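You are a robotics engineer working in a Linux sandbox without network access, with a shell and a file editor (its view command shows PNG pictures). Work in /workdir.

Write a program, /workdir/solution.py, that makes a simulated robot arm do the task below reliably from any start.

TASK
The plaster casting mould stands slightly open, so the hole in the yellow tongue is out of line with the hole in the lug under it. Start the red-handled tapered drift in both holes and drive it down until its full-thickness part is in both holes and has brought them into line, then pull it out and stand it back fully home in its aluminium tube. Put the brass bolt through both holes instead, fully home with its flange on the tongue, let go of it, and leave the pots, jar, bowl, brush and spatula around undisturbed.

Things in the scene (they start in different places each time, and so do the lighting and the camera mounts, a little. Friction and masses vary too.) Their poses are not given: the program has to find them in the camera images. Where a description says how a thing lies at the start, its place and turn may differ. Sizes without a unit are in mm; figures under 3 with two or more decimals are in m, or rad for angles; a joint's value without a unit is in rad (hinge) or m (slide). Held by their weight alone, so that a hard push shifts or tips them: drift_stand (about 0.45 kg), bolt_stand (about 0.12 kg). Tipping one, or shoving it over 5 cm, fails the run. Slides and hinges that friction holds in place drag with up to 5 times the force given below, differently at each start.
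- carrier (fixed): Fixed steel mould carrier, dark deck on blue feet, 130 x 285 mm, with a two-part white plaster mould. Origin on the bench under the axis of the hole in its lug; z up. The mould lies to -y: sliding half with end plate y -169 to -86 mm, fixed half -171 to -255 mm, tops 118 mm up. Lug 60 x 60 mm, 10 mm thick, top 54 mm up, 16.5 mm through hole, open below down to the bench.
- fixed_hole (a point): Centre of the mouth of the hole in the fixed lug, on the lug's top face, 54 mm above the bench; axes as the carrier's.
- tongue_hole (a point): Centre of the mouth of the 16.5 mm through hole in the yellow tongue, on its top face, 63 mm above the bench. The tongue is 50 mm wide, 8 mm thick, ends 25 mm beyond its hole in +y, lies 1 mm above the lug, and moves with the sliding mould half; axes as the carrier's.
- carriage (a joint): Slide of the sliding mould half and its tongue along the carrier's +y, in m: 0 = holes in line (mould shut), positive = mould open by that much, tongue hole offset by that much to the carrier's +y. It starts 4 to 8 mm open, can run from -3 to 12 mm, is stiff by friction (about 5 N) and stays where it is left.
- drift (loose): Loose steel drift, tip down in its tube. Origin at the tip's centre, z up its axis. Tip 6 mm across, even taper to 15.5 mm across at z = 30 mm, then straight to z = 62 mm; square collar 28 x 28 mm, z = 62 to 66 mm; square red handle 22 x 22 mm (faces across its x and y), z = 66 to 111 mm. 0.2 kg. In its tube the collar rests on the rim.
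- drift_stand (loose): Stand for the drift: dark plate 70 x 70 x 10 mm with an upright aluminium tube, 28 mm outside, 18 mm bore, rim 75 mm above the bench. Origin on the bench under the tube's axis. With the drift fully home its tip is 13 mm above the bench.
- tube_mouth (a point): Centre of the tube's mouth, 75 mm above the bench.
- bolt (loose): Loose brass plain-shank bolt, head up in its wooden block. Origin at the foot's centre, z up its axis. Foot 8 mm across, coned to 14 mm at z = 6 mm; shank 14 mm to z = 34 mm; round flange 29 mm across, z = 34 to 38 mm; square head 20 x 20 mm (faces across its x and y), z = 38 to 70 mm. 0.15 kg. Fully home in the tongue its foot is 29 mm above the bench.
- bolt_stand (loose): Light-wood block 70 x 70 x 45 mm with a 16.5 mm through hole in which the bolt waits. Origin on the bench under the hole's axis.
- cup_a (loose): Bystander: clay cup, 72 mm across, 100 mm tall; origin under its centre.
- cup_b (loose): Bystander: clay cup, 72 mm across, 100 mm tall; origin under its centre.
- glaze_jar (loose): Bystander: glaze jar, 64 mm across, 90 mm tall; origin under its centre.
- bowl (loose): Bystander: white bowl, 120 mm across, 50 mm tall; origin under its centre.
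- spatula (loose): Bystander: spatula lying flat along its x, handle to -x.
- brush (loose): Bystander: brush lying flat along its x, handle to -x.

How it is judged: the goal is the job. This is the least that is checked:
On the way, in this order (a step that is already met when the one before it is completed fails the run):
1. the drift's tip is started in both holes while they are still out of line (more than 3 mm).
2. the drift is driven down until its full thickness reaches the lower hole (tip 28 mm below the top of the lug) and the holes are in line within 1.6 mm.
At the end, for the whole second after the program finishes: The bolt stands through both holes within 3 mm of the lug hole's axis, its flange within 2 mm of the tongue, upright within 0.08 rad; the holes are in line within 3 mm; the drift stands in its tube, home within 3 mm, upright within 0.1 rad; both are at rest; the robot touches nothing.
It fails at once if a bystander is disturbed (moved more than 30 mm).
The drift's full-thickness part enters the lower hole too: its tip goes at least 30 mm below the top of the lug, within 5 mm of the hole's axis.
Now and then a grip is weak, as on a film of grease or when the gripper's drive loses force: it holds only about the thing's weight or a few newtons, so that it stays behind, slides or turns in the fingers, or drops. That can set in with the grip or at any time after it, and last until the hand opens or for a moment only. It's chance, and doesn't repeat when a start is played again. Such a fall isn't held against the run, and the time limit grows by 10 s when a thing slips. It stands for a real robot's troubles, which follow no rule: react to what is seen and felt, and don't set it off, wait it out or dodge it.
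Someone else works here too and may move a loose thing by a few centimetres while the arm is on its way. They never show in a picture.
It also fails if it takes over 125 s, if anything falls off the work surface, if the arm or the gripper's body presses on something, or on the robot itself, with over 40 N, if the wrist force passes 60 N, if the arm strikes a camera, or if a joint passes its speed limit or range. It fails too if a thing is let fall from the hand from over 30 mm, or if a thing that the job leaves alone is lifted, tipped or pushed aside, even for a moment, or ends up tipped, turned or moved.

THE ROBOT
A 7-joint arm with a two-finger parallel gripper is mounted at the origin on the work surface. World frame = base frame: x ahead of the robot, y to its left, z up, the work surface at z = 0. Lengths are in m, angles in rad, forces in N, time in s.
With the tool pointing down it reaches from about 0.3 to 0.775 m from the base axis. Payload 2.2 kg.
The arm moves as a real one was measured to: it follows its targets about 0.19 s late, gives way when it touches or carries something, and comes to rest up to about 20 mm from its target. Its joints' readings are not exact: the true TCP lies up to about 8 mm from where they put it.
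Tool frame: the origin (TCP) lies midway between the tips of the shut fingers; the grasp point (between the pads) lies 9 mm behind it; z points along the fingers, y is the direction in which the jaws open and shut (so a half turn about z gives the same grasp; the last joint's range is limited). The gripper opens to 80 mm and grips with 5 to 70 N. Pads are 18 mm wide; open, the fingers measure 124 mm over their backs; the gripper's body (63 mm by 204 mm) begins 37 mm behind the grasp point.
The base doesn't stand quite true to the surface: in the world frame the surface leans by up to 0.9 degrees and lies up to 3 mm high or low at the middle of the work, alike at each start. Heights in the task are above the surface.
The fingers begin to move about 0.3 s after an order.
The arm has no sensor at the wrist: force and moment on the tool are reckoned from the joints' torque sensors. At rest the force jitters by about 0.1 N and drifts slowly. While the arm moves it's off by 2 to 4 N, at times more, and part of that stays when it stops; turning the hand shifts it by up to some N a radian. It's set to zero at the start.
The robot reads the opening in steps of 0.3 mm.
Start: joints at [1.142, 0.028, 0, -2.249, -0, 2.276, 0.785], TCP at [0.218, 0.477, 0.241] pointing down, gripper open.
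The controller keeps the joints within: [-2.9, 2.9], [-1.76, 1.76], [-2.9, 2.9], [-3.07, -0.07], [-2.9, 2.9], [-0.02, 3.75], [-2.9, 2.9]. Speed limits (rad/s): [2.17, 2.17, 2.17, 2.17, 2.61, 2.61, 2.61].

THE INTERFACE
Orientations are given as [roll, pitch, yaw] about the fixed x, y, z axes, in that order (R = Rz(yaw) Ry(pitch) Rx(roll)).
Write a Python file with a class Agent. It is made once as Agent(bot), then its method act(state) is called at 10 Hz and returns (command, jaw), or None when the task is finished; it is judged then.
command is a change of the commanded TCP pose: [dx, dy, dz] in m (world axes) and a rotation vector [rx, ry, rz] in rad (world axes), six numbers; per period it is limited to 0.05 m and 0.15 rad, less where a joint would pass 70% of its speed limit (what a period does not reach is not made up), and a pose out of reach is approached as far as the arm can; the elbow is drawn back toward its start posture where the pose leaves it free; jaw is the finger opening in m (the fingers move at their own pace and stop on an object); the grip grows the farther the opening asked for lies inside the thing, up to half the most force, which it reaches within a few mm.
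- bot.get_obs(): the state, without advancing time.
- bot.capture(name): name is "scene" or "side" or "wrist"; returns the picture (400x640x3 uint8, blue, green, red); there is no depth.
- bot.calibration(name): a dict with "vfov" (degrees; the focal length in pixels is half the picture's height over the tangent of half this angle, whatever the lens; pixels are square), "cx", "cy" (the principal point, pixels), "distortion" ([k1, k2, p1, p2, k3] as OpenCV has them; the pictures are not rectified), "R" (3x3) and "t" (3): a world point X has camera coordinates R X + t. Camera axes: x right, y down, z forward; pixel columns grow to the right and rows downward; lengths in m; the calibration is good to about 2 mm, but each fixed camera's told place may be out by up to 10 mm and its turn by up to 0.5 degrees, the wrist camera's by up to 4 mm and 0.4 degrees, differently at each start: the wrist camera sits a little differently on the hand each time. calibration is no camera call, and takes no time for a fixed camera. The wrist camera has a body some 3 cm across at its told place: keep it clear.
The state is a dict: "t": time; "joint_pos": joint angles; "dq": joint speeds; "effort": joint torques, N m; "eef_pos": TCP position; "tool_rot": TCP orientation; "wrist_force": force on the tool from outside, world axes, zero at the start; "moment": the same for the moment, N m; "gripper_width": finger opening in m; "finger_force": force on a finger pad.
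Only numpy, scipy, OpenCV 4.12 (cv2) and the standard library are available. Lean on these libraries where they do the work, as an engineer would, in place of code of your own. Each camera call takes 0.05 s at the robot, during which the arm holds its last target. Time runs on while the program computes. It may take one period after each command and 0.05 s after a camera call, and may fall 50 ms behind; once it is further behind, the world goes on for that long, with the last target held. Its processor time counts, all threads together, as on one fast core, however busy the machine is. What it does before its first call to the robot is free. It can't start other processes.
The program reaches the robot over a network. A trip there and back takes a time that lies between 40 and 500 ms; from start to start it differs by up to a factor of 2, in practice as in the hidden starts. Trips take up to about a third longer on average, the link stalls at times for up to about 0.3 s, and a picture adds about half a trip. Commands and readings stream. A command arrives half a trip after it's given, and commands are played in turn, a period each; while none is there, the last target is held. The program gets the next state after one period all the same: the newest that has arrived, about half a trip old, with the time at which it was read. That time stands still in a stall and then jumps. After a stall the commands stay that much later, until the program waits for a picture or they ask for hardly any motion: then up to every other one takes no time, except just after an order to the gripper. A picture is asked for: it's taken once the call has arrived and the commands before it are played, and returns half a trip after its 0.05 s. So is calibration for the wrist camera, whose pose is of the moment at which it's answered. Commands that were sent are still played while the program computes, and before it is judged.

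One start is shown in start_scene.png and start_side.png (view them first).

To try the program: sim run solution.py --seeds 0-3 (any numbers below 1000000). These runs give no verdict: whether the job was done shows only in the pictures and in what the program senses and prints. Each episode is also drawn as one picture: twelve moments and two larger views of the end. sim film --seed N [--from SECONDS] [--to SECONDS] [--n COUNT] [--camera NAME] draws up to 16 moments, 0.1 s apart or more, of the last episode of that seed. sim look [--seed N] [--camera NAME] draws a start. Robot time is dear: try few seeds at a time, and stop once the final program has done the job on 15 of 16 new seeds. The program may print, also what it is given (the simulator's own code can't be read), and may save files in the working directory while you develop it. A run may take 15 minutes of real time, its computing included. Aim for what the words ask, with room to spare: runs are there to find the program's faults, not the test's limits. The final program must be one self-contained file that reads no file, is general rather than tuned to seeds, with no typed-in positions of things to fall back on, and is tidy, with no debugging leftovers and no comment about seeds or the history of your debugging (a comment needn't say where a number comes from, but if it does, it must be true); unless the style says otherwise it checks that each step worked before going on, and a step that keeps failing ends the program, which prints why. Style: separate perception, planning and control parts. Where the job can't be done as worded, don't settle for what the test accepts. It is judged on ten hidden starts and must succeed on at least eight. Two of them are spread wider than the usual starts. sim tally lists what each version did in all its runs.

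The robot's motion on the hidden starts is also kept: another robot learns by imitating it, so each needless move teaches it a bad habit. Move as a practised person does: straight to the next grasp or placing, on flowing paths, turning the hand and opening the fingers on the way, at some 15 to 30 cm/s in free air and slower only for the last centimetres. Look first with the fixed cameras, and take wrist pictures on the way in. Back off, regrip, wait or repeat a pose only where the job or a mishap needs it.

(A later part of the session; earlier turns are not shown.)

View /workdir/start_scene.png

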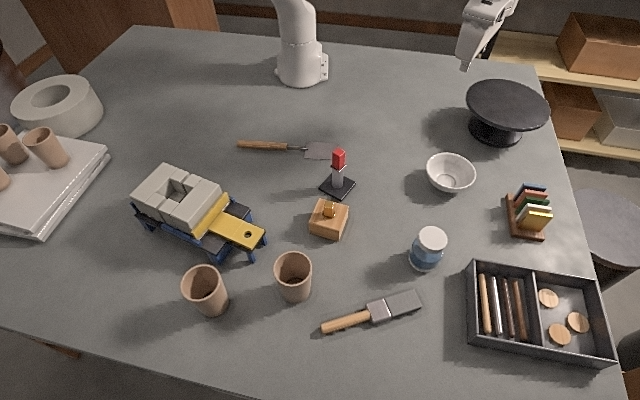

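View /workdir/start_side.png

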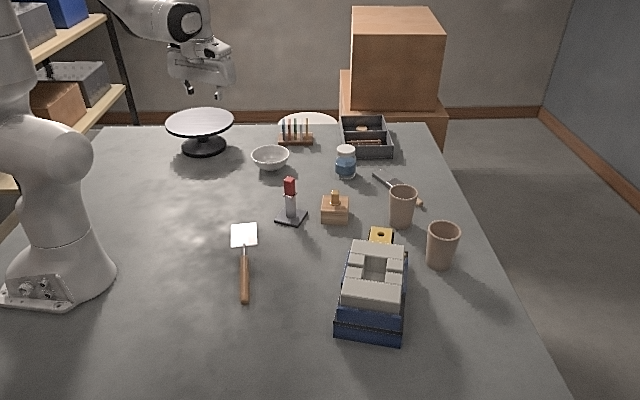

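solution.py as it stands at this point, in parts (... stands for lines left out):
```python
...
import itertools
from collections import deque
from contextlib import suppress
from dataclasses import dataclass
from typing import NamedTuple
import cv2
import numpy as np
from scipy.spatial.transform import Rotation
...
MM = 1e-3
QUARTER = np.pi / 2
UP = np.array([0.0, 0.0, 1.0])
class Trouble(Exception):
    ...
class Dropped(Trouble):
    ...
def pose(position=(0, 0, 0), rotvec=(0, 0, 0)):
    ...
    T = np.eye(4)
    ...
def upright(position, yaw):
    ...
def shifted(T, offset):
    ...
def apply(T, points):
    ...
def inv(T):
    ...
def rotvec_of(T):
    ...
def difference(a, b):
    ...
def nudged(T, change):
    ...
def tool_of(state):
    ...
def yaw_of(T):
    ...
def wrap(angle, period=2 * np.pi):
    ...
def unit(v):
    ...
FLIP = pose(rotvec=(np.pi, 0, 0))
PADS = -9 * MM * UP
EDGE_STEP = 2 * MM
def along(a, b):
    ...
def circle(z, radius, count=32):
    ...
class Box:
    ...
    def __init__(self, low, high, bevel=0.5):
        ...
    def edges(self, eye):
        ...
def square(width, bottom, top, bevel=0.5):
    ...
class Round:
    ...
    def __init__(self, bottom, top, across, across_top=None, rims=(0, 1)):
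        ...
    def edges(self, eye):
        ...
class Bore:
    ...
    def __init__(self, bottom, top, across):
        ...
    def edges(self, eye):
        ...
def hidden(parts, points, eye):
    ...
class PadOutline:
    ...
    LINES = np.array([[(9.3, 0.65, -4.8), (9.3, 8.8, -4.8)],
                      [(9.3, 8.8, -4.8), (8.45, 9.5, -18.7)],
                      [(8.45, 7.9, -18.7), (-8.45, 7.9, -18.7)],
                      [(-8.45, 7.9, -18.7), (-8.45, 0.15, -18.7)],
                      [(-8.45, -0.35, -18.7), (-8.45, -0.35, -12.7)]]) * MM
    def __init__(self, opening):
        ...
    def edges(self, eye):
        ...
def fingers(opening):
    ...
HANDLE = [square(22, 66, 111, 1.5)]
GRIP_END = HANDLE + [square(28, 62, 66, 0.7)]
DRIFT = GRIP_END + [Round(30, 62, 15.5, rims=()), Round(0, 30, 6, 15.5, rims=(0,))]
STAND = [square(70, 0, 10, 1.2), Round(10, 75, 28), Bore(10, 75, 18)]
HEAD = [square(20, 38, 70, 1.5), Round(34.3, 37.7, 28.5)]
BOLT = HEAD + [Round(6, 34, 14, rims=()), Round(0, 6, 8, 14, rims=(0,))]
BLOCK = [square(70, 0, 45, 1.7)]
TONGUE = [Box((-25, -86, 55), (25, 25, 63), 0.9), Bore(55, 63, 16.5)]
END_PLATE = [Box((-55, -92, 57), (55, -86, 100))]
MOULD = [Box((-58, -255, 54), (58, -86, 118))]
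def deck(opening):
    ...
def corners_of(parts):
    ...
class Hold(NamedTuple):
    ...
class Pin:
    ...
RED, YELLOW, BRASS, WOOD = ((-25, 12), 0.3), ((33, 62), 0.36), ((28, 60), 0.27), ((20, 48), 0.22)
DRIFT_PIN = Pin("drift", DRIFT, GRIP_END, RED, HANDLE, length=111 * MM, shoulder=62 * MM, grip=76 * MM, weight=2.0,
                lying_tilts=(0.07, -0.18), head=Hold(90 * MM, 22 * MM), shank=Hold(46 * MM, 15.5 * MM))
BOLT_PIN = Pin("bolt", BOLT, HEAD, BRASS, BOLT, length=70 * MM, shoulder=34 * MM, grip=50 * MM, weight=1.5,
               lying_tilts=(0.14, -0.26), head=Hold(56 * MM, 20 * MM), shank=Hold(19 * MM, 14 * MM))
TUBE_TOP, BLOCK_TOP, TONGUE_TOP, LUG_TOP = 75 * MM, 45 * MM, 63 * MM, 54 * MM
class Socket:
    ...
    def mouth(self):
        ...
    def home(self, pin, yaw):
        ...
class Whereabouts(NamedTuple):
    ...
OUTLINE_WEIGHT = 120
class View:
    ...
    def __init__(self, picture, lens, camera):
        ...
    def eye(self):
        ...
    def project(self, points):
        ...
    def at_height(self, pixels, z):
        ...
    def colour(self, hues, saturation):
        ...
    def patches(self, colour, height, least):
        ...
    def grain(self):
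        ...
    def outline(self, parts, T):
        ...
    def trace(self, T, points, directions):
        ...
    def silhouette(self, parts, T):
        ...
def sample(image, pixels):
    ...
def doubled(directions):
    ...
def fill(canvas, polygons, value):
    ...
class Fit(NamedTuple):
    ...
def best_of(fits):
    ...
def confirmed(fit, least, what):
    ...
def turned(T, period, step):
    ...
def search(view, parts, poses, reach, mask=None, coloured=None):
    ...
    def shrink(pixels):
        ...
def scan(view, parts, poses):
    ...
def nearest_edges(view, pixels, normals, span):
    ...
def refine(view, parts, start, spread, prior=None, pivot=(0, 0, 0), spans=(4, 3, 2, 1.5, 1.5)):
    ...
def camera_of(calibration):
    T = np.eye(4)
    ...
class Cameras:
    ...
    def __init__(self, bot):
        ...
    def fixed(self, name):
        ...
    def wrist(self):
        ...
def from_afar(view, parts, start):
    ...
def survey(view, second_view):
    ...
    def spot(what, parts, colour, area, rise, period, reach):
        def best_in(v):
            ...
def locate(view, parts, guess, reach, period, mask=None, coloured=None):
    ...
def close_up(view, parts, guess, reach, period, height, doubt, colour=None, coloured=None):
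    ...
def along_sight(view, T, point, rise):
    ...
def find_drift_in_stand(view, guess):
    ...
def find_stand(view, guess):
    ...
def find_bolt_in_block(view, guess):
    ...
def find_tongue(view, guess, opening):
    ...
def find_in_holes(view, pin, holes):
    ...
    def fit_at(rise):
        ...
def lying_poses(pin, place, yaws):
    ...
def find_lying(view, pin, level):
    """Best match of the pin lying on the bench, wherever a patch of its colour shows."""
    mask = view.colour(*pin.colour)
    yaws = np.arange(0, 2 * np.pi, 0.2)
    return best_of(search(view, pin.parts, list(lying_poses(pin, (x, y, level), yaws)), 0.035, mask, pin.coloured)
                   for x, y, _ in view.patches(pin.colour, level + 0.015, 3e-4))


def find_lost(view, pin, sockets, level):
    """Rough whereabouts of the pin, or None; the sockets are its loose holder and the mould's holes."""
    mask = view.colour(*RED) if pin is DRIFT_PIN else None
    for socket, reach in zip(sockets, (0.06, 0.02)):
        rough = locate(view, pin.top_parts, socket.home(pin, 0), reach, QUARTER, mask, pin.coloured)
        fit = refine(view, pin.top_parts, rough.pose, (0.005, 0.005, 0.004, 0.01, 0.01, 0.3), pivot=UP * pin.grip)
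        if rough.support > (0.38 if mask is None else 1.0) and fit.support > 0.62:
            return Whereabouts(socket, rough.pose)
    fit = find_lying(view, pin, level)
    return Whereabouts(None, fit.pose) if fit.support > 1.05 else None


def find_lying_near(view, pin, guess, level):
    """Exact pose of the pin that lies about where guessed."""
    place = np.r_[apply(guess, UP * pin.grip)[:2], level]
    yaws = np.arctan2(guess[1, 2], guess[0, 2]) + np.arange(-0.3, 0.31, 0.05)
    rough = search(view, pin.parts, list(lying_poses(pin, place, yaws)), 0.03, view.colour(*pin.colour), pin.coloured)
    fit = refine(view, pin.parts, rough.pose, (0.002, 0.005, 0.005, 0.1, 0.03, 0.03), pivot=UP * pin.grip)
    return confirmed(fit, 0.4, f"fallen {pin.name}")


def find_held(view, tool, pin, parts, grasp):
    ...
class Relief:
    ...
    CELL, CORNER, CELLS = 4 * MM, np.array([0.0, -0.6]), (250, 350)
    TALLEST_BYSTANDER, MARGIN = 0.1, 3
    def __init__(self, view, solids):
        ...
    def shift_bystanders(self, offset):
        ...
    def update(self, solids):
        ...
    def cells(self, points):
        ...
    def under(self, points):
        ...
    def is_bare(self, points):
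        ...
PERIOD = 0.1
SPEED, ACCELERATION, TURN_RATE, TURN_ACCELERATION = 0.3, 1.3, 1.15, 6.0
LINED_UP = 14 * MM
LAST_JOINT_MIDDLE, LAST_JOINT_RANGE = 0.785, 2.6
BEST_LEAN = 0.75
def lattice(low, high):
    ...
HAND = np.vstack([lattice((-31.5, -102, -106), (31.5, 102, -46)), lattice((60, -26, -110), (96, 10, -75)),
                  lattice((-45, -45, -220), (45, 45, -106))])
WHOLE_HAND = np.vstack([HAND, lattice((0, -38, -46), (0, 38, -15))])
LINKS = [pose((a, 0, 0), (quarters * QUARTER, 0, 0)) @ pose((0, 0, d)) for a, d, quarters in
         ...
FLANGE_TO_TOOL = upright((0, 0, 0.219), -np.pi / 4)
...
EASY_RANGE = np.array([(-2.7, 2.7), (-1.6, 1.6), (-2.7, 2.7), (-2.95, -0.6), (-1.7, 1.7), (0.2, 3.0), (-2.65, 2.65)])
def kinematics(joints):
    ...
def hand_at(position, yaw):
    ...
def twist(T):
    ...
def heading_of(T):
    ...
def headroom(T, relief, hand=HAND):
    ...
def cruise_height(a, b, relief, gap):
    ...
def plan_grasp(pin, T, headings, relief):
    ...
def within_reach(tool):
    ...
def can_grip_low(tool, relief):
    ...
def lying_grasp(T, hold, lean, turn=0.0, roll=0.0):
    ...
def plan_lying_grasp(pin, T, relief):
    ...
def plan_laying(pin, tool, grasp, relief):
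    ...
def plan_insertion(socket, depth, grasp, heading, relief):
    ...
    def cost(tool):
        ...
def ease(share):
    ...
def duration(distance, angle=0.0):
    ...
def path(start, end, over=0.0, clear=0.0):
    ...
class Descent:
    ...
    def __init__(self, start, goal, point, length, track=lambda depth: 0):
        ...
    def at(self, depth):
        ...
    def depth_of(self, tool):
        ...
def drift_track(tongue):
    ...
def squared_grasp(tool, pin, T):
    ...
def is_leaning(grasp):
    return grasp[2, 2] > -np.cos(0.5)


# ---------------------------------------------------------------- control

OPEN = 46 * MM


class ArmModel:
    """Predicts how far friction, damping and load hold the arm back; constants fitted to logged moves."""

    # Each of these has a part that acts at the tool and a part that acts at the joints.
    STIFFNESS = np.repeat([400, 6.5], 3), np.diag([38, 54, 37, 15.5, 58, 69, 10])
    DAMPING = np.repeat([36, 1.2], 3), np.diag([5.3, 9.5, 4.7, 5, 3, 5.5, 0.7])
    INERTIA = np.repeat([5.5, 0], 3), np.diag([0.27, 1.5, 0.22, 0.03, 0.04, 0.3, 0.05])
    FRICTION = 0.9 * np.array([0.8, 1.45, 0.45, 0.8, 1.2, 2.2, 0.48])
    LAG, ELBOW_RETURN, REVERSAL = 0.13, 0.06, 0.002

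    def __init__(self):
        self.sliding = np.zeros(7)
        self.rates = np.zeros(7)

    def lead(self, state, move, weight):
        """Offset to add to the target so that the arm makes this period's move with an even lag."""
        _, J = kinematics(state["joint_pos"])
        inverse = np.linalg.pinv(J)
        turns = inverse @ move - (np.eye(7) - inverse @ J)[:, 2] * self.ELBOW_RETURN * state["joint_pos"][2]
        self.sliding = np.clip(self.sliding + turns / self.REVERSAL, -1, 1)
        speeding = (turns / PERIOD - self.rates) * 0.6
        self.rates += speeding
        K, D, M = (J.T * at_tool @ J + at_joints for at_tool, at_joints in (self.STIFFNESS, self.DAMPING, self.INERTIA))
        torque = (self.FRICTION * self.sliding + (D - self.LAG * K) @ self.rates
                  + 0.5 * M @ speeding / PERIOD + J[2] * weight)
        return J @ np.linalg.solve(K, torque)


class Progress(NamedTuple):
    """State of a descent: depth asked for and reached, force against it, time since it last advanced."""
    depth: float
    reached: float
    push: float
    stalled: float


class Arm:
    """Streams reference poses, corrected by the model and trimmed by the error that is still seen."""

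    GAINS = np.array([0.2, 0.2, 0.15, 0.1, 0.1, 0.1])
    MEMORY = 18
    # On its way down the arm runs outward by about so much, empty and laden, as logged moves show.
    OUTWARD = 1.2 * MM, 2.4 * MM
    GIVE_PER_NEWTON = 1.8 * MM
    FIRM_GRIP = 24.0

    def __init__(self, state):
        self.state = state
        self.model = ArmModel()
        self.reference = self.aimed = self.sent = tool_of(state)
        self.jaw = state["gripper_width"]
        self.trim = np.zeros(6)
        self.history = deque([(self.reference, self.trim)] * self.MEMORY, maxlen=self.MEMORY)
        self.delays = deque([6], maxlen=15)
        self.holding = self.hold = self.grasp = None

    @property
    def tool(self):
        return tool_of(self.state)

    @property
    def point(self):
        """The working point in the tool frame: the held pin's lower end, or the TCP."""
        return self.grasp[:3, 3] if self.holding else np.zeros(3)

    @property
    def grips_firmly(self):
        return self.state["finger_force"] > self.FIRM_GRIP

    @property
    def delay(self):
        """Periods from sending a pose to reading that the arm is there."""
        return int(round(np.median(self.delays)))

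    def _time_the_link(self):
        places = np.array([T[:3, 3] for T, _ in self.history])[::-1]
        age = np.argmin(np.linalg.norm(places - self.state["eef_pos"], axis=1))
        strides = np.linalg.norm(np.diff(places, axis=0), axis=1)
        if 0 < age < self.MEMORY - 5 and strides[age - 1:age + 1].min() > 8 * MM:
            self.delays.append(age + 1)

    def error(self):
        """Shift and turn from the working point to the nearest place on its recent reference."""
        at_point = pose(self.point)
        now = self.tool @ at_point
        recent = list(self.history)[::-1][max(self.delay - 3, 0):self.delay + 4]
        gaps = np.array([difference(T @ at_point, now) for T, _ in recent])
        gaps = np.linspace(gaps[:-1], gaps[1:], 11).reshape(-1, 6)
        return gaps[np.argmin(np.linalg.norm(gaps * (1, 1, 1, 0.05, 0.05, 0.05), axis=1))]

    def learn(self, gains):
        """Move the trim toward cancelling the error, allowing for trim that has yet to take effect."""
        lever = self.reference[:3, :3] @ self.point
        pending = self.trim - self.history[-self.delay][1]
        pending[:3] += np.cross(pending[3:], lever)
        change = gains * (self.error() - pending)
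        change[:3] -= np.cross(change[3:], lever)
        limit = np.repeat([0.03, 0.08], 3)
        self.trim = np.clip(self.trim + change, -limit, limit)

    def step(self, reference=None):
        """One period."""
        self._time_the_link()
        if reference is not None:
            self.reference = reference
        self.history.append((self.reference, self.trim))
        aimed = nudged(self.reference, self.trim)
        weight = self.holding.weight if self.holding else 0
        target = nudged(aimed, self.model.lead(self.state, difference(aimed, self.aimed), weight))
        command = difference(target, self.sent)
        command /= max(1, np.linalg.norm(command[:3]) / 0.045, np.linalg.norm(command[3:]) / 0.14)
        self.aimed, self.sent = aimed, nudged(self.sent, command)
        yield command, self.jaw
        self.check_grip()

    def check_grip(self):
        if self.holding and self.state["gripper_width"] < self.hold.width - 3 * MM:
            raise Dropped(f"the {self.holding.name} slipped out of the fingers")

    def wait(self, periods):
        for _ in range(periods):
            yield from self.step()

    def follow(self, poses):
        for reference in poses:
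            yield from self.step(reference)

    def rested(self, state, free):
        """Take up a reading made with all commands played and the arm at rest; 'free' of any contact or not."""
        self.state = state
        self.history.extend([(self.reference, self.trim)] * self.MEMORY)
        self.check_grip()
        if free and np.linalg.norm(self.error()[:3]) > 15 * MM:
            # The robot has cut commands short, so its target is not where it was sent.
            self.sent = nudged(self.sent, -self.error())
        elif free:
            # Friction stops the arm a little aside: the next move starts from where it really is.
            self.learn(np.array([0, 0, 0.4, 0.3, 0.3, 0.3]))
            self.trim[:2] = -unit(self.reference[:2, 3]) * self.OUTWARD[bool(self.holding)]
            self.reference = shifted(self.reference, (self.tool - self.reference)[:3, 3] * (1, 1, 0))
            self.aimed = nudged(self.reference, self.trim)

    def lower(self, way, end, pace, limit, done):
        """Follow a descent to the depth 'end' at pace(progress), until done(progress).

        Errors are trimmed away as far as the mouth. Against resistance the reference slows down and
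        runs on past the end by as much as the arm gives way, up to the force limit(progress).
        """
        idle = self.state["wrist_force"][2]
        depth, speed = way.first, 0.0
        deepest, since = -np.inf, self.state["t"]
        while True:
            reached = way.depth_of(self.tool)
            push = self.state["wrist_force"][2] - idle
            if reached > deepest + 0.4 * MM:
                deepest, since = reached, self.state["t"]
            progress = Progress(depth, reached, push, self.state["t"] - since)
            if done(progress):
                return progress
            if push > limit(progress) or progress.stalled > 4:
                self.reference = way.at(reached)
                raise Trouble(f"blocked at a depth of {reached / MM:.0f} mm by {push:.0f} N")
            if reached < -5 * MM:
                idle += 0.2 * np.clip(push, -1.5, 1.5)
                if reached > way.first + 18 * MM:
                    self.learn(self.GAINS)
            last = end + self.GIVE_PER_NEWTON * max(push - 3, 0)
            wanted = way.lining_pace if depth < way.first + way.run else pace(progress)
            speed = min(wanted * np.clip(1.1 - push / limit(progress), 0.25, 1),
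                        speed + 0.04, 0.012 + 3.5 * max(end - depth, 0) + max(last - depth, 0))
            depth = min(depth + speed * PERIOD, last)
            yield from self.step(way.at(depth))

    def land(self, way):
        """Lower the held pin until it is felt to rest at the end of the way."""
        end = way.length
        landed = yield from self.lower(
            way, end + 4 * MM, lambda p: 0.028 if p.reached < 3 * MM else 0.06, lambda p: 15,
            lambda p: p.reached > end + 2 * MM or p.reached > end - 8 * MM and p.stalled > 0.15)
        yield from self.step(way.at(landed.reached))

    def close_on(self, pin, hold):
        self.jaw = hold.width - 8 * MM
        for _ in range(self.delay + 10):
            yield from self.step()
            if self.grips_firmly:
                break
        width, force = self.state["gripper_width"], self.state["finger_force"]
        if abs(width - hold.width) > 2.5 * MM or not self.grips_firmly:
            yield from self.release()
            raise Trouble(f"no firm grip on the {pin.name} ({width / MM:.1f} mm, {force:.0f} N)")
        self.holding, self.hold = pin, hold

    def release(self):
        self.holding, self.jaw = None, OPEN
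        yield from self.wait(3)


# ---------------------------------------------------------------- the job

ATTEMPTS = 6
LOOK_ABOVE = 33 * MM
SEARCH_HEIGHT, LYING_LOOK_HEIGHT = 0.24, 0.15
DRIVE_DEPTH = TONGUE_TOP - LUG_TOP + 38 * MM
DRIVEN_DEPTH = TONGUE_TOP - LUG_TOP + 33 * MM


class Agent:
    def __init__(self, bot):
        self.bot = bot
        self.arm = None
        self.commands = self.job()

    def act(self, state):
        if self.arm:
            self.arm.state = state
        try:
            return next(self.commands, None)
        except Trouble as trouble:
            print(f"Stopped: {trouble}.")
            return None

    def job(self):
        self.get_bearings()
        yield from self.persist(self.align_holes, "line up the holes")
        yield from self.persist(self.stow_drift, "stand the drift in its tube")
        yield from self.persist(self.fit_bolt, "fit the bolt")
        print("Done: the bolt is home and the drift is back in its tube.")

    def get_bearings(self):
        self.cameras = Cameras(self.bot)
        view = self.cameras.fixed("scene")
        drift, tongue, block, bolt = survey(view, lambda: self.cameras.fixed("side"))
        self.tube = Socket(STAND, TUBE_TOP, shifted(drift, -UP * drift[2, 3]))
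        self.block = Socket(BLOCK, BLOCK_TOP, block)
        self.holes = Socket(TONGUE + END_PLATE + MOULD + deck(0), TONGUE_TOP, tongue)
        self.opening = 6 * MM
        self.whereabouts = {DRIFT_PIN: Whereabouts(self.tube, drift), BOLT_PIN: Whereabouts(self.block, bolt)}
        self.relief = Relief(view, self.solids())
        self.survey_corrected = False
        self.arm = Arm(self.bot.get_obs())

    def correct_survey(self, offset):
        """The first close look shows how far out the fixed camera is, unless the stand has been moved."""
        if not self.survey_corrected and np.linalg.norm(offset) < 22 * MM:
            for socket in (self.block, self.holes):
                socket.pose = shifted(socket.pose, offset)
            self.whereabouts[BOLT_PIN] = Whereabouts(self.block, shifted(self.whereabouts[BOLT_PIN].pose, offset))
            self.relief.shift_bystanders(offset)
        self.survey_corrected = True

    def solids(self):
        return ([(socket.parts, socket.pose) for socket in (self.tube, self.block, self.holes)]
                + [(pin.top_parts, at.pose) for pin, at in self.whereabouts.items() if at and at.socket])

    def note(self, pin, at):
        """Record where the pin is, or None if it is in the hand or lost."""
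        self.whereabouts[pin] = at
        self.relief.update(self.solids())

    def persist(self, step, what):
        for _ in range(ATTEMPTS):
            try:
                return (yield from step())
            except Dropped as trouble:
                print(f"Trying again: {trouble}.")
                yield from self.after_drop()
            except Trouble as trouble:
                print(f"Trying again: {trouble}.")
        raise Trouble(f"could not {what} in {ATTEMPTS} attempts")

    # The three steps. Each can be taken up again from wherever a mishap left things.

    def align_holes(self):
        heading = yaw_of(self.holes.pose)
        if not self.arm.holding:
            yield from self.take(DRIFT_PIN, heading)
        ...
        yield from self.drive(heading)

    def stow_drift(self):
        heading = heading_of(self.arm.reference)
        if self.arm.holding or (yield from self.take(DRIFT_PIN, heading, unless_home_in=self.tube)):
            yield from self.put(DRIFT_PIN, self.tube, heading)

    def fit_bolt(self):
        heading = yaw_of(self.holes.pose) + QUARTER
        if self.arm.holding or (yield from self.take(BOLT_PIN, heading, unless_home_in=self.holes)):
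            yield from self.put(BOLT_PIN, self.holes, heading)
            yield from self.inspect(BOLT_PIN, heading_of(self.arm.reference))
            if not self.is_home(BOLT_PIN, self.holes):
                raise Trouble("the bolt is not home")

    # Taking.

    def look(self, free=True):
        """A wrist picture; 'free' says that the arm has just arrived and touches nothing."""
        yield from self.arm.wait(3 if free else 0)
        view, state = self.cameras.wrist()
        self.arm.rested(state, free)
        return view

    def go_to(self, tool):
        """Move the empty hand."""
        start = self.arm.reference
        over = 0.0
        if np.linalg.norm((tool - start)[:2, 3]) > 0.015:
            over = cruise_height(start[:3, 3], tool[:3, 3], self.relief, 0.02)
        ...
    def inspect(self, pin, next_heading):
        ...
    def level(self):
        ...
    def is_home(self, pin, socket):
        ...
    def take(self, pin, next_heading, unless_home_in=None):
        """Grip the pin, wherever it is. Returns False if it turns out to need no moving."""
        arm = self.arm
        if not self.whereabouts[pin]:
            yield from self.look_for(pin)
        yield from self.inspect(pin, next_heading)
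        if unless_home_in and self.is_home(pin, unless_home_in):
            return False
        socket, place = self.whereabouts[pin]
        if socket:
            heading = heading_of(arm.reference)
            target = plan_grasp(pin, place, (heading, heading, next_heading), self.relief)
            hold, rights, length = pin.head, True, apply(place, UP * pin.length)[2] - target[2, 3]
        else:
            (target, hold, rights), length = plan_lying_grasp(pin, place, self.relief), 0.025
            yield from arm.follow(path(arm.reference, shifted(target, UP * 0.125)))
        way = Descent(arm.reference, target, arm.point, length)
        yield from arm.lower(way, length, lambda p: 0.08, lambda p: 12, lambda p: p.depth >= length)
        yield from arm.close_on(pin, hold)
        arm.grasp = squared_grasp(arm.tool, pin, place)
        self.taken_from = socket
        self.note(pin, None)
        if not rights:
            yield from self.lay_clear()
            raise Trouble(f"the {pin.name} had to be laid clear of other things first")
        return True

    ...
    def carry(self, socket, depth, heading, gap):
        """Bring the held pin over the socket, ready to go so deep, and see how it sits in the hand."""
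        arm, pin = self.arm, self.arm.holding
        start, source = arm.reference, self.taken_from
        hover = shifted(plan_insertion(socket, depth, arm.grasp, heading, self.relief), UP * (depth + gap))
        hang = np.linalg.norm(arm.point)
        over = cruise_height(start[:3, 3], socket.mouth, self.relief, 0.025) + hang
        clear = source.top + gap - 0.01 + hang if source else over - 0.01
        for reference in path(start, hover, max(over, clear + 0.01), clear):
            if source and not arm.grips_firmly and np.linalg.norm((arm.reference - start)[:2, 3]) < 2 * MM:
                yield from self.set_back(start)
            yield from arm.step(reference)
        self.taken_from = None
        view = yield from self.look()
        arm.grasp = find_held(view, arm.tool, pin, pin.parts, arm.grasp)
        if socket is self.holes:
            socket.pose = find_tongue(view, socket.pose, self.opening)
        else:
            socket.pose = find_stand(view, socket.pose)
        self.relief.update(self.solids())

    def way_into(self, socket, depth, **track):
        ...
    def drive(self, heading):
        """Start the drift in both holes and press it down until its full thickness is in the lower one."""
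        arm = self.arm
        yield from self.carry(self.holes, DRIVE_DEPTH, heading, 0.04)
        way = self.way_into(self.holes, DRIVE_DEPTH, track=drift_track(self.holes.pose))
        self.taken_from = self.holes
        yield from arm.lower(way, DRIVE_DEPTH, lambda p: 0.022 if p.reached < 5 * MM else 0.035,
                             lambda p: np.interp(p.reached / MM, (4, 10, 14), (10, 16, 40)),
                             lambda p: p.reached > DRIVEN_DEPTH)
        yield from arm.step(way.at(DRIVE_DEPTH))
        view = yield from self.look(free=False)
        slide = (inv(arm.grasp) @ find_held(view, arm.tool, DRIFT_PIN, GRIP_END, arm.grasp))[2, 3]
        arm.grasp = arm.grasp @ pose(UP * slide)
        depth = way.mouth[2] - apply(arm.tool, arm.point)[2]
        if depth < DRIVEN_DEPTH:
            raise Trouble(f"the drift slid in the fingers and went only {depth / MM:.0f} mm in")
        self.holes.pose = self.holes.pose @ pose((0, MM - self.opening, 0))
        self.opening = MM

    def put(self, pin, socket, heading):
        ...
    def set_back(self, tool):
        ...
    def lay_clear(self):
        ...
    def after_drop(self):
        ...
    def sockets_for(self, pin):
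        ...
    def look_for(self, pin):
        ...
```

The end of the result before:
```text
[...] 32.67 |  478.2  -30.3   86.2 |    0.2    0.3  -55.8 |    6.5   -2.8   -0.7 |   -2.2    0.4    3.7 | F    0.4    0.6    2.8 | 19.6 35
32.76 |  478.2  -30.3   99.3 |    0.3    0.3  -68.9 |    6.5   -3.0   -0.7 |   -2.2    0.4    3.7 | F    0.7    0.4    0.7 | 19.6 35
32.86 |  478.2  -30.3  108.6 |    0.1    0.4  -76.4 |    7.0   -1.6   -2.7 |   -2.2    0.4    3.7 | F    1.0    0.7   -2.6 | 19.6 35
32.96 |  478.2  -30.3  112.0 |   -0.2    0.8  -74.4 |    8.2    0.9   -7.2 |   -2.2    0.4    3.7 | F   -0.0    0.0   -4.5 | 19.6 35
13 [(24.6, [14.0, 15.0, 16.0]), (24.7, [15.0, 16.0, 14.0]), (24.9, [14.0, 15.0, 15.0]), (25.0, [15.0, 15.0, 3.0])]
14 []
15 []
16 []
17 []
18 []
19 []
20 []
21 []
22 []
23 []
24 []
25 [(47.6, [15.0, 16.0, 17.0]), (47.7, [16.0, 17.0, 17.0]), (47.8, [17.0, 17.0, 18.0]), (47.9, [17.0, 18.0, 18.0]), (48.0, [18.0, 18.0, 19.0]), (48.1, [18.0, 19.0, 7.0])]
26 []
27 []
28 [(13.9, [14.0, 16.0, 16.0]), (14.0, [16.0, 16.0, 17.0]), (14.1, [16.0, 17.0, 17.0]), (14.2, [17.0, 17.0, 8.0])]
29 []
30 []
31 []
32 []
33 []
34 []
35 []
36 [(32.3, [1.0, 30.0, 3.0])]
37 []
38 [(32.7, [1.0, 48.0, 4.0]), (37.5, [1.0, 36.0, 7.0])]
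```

```bash
cd /workdir && python3 - <<'E'
p='dev/c.py'; s=open(p).read()
s=s.replace('''        idle = self.state["wrist_force"][2]
''','''        idle = self.state["wrist_force"][2]
        forces = deque([self.state], maxlen=2)
''').replace('''            push = self.state["wrist_force"][2] - idle
''','''            if self.state["t"] > readings[-1]["t"]:
                readings.append(self.state)
            # The lesser of two readings leaves out the click of metal landing on metal.
            push = min(reading["wrist_force"][2] for reading in readings) - idle
''').replace('forces = deque','readings = deque')
s=s.replace("lambda p: 0.028 if p.reached < 3 * MM else 0.06, lambda p: 15,","lambda p: 0.07 if p.reached > 3 * MM and p.depth < end - 12 * MM else 0.028,\n            lambda p: 15,")
s=s.replace("lambda p: 15,\n            lambda p: p.reached > end + 2","lambda p: 15, lambda p: p.reached > end + 2")
open(p,'w').write(s)
E
cat dev/[abcd].py > solution.py; grep -n -A48 "def lower" solution.py; awk 'length>120{print FILENAME": "FNR}' solution.py
```

```text
1162:    def lower(self, way, end, pace, limit, done):
1163-        """Follow a descent to the depth 'end' at pace(progress), until done(progress).
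1164-
1165-        Errors are trimmed away as far as the mouth. Against resistance the reference slows down and
1166-        runs on past the end by as much as the arm gives way, up to the force limit(progress).
1167-        """
1168-        idle = self.state["wrist_force"][2]
1169-        readings = deque([self.state], maxlen=2)
1170-        depth, speed = way.first, 0.0
1171-        deepest, since = -np.inf, self.state["t"]
1172-        while True:
1173-            reached = way.depth_of(self.tool)
1174-            if self.state["t"] > readings[-1]["t"]:
1175-                readings.append(self.state)
1176-            # The lesser of two readings leaves out the click of metal landing on metal.
1177-            push = min(reading["wrist_force"][2] for reading in readings) - idle
1178-            if reached > deepest + 0.4 * MM:
1179-                deepest, since = reached, self.state["t"]
1180-            progress = Progress(depth, reached, push, self.state["t"] - since)
1181-            if done(progress):
1182-                return progress
1183-            if push > limit(progress) or progress.stalled > 4:
1184-                self.reference = way.at(reached)
1185-                raise Trouble(f"blocked at a depth of {reached / MM:.0f} mm by {push:.0f} N")
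1186-            if reached < -5 * MM:
1187-                idle += 0.2 * np.clip(push, -1.5, 1.5)
1188-                if reached > way.first + 18 * MM:
1189-                    self.learn(self.GAINS)
1190-            last = end + self.GIVE_PER_NEWTON * max(push - 3, 0)
1191-            wanted = way.lining_pace if depth < way.first + way.run else pace(progress)
1192-            speed = min(wanted * np.clip(1.1 - push / limit(progress), 0.25, 1),
1193-                        speed + 0.04, 0.012 + 3.5 * max(end - depth, 0) + max(last - depth, 0))
1194-            depth = min(depth + speed * PERIOD, last)
1195-            yield from self.step(way.at(depth))
1196-
1197-    def land(self, way):
1198-        """Lower the held pin until it is felt to rest at the end of the way."""
1199-        end = way.length
1200-        landed = yield from self.lower(
1201-            way, end + 4 * MM, lambda p: 0.07 if p.reached > 3 * MM and p.depth < end - 12 * MM else 0.028,
1202-            lambda p: 15, lambda p: p.reached > end + 2 * MM or p.reached > end - 8 * MM and p.stalled > 0.15)
1203-        yield from self.step(way.at(landed.reached))
1204-
1205-    def close_on(self, pin, hold):
1206-        self.jaw = hold.width - 8 * MM
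1207-        for _ in range(self.delay + 10):
1208-            yield from self.step()
1209-            if self.grips_firmly:
1210-                break
```

```bash
cd /workdir && python3 - <<'E'
p='dev/b.py'; s=open(p).read()
a=s.index('def find_lost'); b=s.index('def find_lying_near')
s=s[:a]+'''def find_standing(view, pin, socket, reach):
    """Rough pose of the pin if it stands home in the socket, which may be off by the reach; else None."""
    mask = view.colour(*RED) if pin is DRIFT_PIN else None
    rough = locate(view, pin.top_parts, socket.home(pin, 0), reach, QUARTER, mask, pin.coloured)
    fit = refine(view, pin.top_parts, rough.pose, (0.005, 0.005, 0.004, 0.01, 0.01, 0.3), pivot=UP * pin.grip)
    return rough.pose if rough.support > (0.38 if mask is None else 1.0) and fit.support > 0.62 else None


def find_lost(view, pin, sockets, level):
    """Rough whereabouts of the pin, or None; the sockets are its loose holder and the mould's holes."""
    for socket, reach in zip(sockets, (0.06, 0.02)):
        place = find_standing(view, pin, socket, reach)
        if place is not None:
            return Whereabouts(socket, place)
    fit = find_lying(view, pin, level)
    return Whereabouts(None, fit.pose) if fit.support > 1.05 else None


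'''+s[b:]
open(p,'w').write(s)
p='dev/d.py'; s=open(p).read()
s=s.replace('''        self.arm = None
        self.commands''','''        self.arm = self.cameras = self.relief = None
        self.tube = self.block = self.holes = None
        self.whereabouts = {}
        self.opening = USUAL_OPENING
        self.survey_corrected = False
        self.standing_in = None     # the socket that the held pin has yet to be lifted out of
        self.last_seen = None       # the pose in which a lost pin was last thought to be
        self.commands''')
s=s.replace('''        self.opening = 6 * MM
''','').replace('''        self.survey_corrected = False
        self.arm = Arm''','''        self.arm = Arm''').replace('taken_from','standing_in')
s=s.replace('''DRIVE_DEPTH = TONGUE''','''USUAL_OPENING, SHUT_OPENING = 6 * MM, 1 * MM
DRIVE_DEPTH = TONGUE''',1)
s=s.replace('''pose((0, MM - self.opening, 0))
        self.opening = MM''','''pose((0, SHUT_OPENING - self.opening, 0))
        self.opening = SHUT_OPENING''')
s=s.replace('''        print("Done''','''        yield from self.persist(self.check_drift, "stand the drift in its tube")
        print("Done''')
s=s.replace("# The three steps.","# The steps.")
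a=s.index('    def fit_bolt'); b=s.index('    # Taking.')
s=s[:a]+'''    def fit_bolt(self):
        yield from self.see_home(BOLT_PIN, self.holes, yaw_of(self.holes.pose) + QUARTER)

    def check_drift(self):
        """The drift was felt to land; now that the arm is out of the way, see that it stands in its tube."""
        if self.arm.holding or all(find_standing(self.cameras.fixed(name), DRIFT_PIN, self.tube, 0.06) is None
                                   for name in ("scene", "side")):
            yield from self.see_home(DRIFT_PIN, self.tube, heading_of(self.arm.reference))

    def see_home(self, pin, socket, heading):
        """Put the pin home in the socket unless it is there already, and look at it from above."""
        if self.arm.holding or (yield from self.take(pin, heading, unless_home_in=socket)):
            yield from self.put(pin, socket, heading)
            yield from self.inspect(pin, heading_of(self.arm.reference))
            if not self.is_home(pin, socket):
                raise Trouble(f"the {pin.name} is not home")

'''+s[b:]
s=s.replace('''        for reference in path(start, hover, max(over, clear + 0.01), clear):
            if source and not''','''        deep = source and apply(start, arm.point)[2] < source.mouth[2] - 0.02
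        for reference in path(start, hover, max(over, clear + 0.01), clear):
            if deep and not''')
open(p,'w').write(s)
E
cat dev/[abcd].py > solution.py; cat dev/d.py; python3 -m pyflakes solution.py 2>&1 | head
python3 - <<'E'
import re
s=open('/workdir/solution.py').read()
for n in set(re.findall(r'^\s*(?:def|class) (\w+)',s,re.M))|set(re.findall(r'\b[A-Z][A-Z_]{2,}\b',s)):
    if len(re.findall(r'\b'+n+r'\b',s))<2: print('unused',n)
E
```

```text
# ---------------------------------------------------------------- the job

ATTEMPTS = 6
LOOK_ABOVE = 33 * MM
SEARCH_HEIGHT, LYING_LOOK_HEIGHT = 0.24, 0.15
USUAL_OPENING, SHUT_OPENING = 6 * MM, 1 * MM
DRIVE_DEPTH = TONGUE_TOP - LUG_TOP + 38 * MM
DRIVEN_DEPTH = TONGUE_TOP - LUG_TOP + 33 * MM


class Agent:
    def __init__(self, bot):
        self.bot = bot
        self.arm = self.cameras = self.relief = None
        self.tube = self.block = self.holes = None
        self.whereabouts = {}
        self.opening = USUAL_OPENING
        self.survey_corrected = False
        self.standing_in = None     # the socket that the held pin has yet to be lifted out of
        self.last_seen = None       # the pose in which a lost pin was last thought to be
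        self.commands = self.job()

    def act(self, state):
        if self.arm:
            self.arm.state = state
        try:
            return next(self.commands, None)
        except Trouble as trouble:
            print(f"Stopped: {trouble}.")
            return None

    def job(self):
        self.get_bearings()
        yield from self.persist(self.align_holes, "line up the holes")
        yield from self.persist(self.stow_drift, "stand the drift in its tube")
        yield from self.persist(self.fit_bolt, "fit the bolt")
        yield from self.persist(self.check_drift, "stand the drift in its tube")
        print("Done: the bolt is home and the drift is back in its tube.")

    def get_bearings(self):
        self.cameras = Cameras(self.bot)
        view = self.cameras.fixed("scene")
        drift, tongue, block, bolt = survey(view, lambda: self.cameras.fixed("side"))
        self.tube = Socket(STAND, TUBE_TOP, shifted(drift, -UP * drift[2, 3]))
        self.block = Socket(BLOCK, BLOCK_TOP, block)
        self.holes = Socket(TONGUE + END_PLATE + MOULD + deck(0), TONGUE_TOP, tongue)
        self.whereabouts = {DRIFT_PIN: Whereabouts(self.tube, drift), BOLT_PIN: Whereabouts(self.block, bolt)}
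        self.relief = Relief(view, self.solids())
        self.arm = Arm(self.bot.get_obs())

    def correct_survey(self, offset):
        """The first close look shows how far out the fixed camera is, unless the stand has been moved."""
        if not self.survey_corrected and np.linalg.norm(offset) < 22 * MM:
            for socket in (self.block, self.holes):
                socket.pose = shifted(socket.pose, offset)
            self.whereabouts[BOLT_PIN] = Whereabouts(self.block, shifted(self.whereabouts[BOLT_PIN].pose, offset))
            self.relief.shift_bystanders(offset)
        self.survey_corrected = True

    def solids(self):
        return ([(socket.parts, socket.pose) for socket in (self.tube, self.block, self.holes)]
                + [(pin.top_parts, at.pose) for pin, at in self.whereabouts.items() if at and at.socket])

    def note(self, pin, at):
        """Record where the pin is, or None if it is in the hand or lost."""
        self.whereabouts[pin] = at
        self.relief.update(self.solids())

    def persist(self, step, what):
        for _ in range(ATTEMPTS):
            try:
                return (yield from step())
            except Dropped as trouble:
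                print(f"Trying again: {trouble}.")
                yield from self.after_drop()
            except Trouble as trouble:
                print(f"Trying again: {trouble}.")
        raise Trouble(f"could not {what} in {ATTEMPTS} attempts")

    # The steps. Each can be taken up again from wherever a mishap left things.

    def align_holes(self):
        heading = yaw_of(self.holes.pose)
        if not self.arm.holding:
            yield from self.take(DRIFT_PIN, heading)
        if is_leaning(self.arm.grasp):
            yield from self.put(DRIFT_PIN, self.tube, heading)
            yield from self.take(DRIFT_PIN, heading)
        yield from self.drive(heading)

    def stow_drift(self):
        heading = heading_of(self.arm.reference)
        if self.arm.holding or (yield from self.take(DRIFT_PIN, heading, unless_home_in=self.tube)):
            yield from self.put(DRIFT_PIN, self.tube, heading)

    def fit_bolt(self):
        yield from self.see_home(BOLT_PIN, self.holes, yaw_of(self.holes.pose) + QUARTER)

    def check_drift(self):
        """The drift was felt to land; now that the arm is out of the way, see that it stands in its tube."""
        if self.arm.holding or all(find_standing(self.cameras.fixed(name), DRIFT_PIN, self.tube, 0.06) is None
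                                   for name in ("scene", "side")):
            yield from self.see_home(DRIFT_PIN, self.tube, heading_of(self.arm.reference))

    def see_home(self, pin, socket, heading):
        """Put the pin home in the socket unless it is there already, and look at it from above."""
        if self.arm.holding or (yield from self.take(pin, heading, unless_home_in=socket)):
            yield from self.put(pin, socket, heading)
            yield from self.inspect(pin, heading_of(self.arm.reference))
            if not self.is_home(pin, socket):
                raise Trouble(f"the {pin.name} is not home")

    # Taking.

    def look(self, free=True):
        """A wrist picture; 'free' says that the arm has just arrived and touches nothing."""
        yield from self.arm.wait(3 if free else 0)
        view, state = self.cameras.wrist()
        self.arm.rested(state, free)
        return view

    def go_to(self, tool):
        """Move the empty hand."""
        start = self.arm.reference
        over = 0.0
        if np.linalg.norm((tool - start)[:2, 3]) > 0.015:
            over = cruise_height(start[:3, 3], tool[:3, 3], self.relief, 0.02)
        yield from self.arm.follow(path(start, tool, over, max(over, tool[2, 3]) - 0.014))

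    def inspect(self, pin, next_heading):
        """Bring the hand over the pin and measure where it is."""
        socket, guess = self.whereabouts[pin]
        if socket:
            grasp = plan_grasp(pin, guess, (heading_of(self.arm.reference), next_heading), self.relief)
            hover = hand_at(apply(guess, UP * pin.length) + UP * LOOK_ABOVE, heading_of(grasp))
        else:
            middle = apply(guess, UP * pin.length / 2)
            hover = hand_at((*middle[:2], LYING_LOOK_HEIGHT), heading_of(self.arm.reference)) @ pose((-0.03, 0, 0))
        self.arm.jaw = OPEN
        yield from self.go_to(hover)
        view = yield from self.look()
        self.whereabouts[pin], self.last_seen = None, guess
        if socket is self.tube:
            place, socket.pose = find_drift_in_stand(view, guess)
            self.correct_survey((place - guess)[:3, 3] * (1, 1, 0))
        elif socket is self.block:
            place, socket.pose = find_bolt_in_block(view, upright((*guess[:2, 3], self.level), yaw_of(socket.pose)))
        elif socket is self.holes:
            place = find_in_holes(view, pin, socket)
        else:
            place = find_lying_near(view, pin, guess, self.level)
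        self.note(pin, Whereabouts(socket, place))

    @property
    def level(self):
        """Height of the bench as the arm has measured it."""
        return (self.tube.pose[2, 3] + self.holes.pose[2, 3]) / 2

    def is_home(self, pin, socket):
        at = self.whereabouts[pin]
        return at.socket is socket and at.pose[2, 3] < socket.home(pin, 0)[2, 3] + 5 * MM

    def take(self, pin, next_heading, unless_home_in=None):
        """Grip the pin, wherever it is. Returns False if it turns out to need no moving."""
        arm = self.arm
        if not self.whereabouts[pin]:
            yield from self.look_for(pin)
        yield from self.inspect(pin, next_heading)
        if unless_home_in and self.is_home(pin, unless_home_in):
            return False
        socket, place = self.whereabouts[pin]
        if socket:
            heading = heading_of(arm.reference)
            target = plan_grasp(pin, place, (heading, heading, next_heading), self.relief)
            hold, rights, length = pin.head, True, apply(place, UP * pin.length)[2] - target[2, 3]
        else:
            (target, hold, rights), length = plan_lying_grasp(pin, place, self.relief), 0.025
            yield from arm.follow(path(arm.reference, shifted(target, UP * 0.125)))
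        way = Descent(arm.reference, target, arm.point, length)
        yield from arm.lower(way, length, lambda p: 0.08, lambda p: 12, lambda p: p.depth >= length)
        yield from arm.close_on(pin, hold)
        arm.grasp = squared_grasp(arm.tool, pin, place)
        self.standing_in = socket
        self.note(pin, None)
        if not rights:
            yield from self.lay_clear()
            raise Trouble(f"the {pin.name} had to be laid clear of other things first")
        return True

    # Carrying and inserting.

    def carry(self, socket, depth, heading, gap):
        """Bring the held pin over the socket, ready to go so deep, and see how it sits in the hand."""
        arm, pin = self.arm, self.arm.holding
        start, source = arm.reference, self.standing_in
        hover = shifted(plan_insertion(socket, depth, arm.grasp, heading, self.relief), UP * (depth + gap))
        hang = np.linalg.norm(arm.point)
        over = cruise_height(start[:3, 3], socket.mouth, self.relief, 0.025) + hang
        clear = source.top + gap - 0.01 + hang if source else over - 0.01
        deep = source and apply(start, arm.point)[2] < source.mouth[2] - 0.02
        for reference in path(start, hover, max(over, clear + 0.01), clear):
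            if deep and not arm.grips_firmly and np.linalg.norm((arm.reference - start)[:2, 3]) < 2 * MM:
                yield from self.set_back(start)
            yield from arm.step(reference)
        self.standing_in = None
        view = yield from self.look()
        arm.grasp = find_held(view, arm.tool, pin, pin.parts, arm.grasp)
        if socket is self.holes:
            socket.pose = find_tongue(view, socket.pose, self.opening)
        else:
            socket.pose = find_stand(view, socket.pose)
        self.relief.update(self.solids())

    def way_into(self, socket, depth, **track):
        arm = self.arm
        yaw = yaw_of(arm.reference @ arm.grasp)
        inside = socket.pose @ upright(UP * (socket.top - depth), yaw - yaw_of(socket.pose))
        return Descent(arm.reference, inside @ inv(arm.grasp), arm.point, depth, **track)

    def drive(self, heading):
        """Start the drift in both holes and press it down until its full thickness is in the lower one."""
        arm = self.arm
        yield from self.carry(self.holes, DRIVE_DEPTH, heading, 0.04)
        way = self.way_into(self.holes, DRIVE_DEPTH, track=drift_track(self.holes.pose))
        self.standing_in = self.holes
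        yield from arm.lower(way, DRIVE_DEPTH, lambda p: 0.022 if p.reached < 5 * MM else 0.035,
                             lambda p: np.interp(p.reached / MM, (4, 10, 14), (10, 16, 40)),
                             lambda p: p.reached > DRIVEN_DEPTH)
        yield from arm.step(way.at(DRIVE_DEPTH))
        view = yield from self.look(free=False)
        slide = (inv(arm.grasp) @ find_held(view, arm.tool, DRIFT_PIN, GRIP_END, arm.grasp))[2, 3]
        arm.grasp = arm.grasp @ pose(UP * slide)
        depth = way.mouth[2] - apply(arm.tool, arm.point)[2]
        if depth < DRIVEN_DEPTH:
            raise Trouble(f"the drift slid in the fingers and went only {depth / MM:.0f} mm in")
        self.holes.pose = self.holes.pose @ pose((0, SHUT_OPENING - self.opening, 0))
        self.opening = SHUT_OPENING

    def put(self, pin, socket, heading):
        """Lower the held pin into the socket until its shoulder lands, and let go."""
        yield from self.carry(socket, pin.shoulder, heading, pin.length - pin.grip + 7 * MM)
        self.standing_in = socket
        yield from self.arm.land(self.way_into(socket, pin.shoulder))
        self.note(pin, Whereabouts(socket, socket.home(pin, yaw_of(self.arm.tool @ self.arm.grasp))))
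        yield from self.arm.release()

    # Mishaps.

    def set_back(self, tool):
        """The grip has weakened while the pin is still over its socket: put it down to grip it afresh."""
        arm, pin, socket = self.arm, self.arm.holding, self.standing_in
        yield from arm.follow(path(arm.reference, tool))
        self.note(pin, Whereabouts(socket, socket.home(pin, yaw_of(tool @ arm.grasp))))
        yield from arm.release()
        raise Trouble(f"the grip on the {pin.name} weakened")

    def lay_clear(self):
        """Draw a pin, gripped as it lay, out from under things and lay it where it can be gripped better."""
        arm, pin, start = self.arm, self.arm.holding, self.arm.reference
        end = plan_laying(pin, start, arm.grasp, self.relief)
        lying = start @ arm.grasp
        if self.relief.under(apply(lying, corners_of(pin.top_parts))).max() > 0.03:
            yield from arm.follow(path(start, shifted(start, UP * 8 * MM - 0.02 * lying[:3, 2])))
        over = cruise_height(start[:3, 3], end[:3, 3], self.relief, 0.03) + 0.015
        yield from arm.follow(path(arm.reference, shifted(end, UP * 0.04), over, over - 0.02))
        yield from arm.land(Descent(arm.reference, end, arm.point, 0.015))
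        self.note(pin, Whereabouts(None, end @ arm.grasp))
        yield from arm.release()

    def after_drop(self):
        """Expect the pin in the socket that it was over, if any."""
        arm, pin = self.arm, self.arm.holding
        self.last_seen = arm.tool @ arm.grasp
        for socket in self.sockets_for(pin):
            if np.linalg.norm((self.last_seen - socket.pose)[:2, 3]) < 0.012:
                self.note(pin, Whereabouts(socket, socket.home(pin, yaw_of(self.last_seen))))
        arm.holding, arm.jaw = None, OPEN
        yield from arm.wait(2)

    def sockets_for(self, pin):
        return self.tube if pin is DRIFT_PIN else self.block, self.holes

    def look_for(self, pin):
        """Search the pictures for a pin that is not where it was expected, from above where it was lost."""
        self.arm.jaw = OPEN
        yield from self.go_to(hand_at((*self.last_seen[:2, 3], SEARCH_HEIGHT), heading_of(self.arm.reference)))
        view = yield from self.look()
        with suppress(Trouble):
            self.holes.pose = find_tongue(view, self.holes.pose, self.opening)
        for fixed in (None, "scene", "side"):
            found = find_lost(self.cameras.fixed(fixed) if fixed else view, pin, self.sockets_for(pin), self.level)
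            if found:
                return self.note(pin, found)
        raise Trouble(f"cannot find the {pin.name}")
unused CC_STAT_AREA
unused act
unused INTER_NEAREST
unused Agent
unused TM_CCORR
unused TCP
unused MORPH_CLOSE
```

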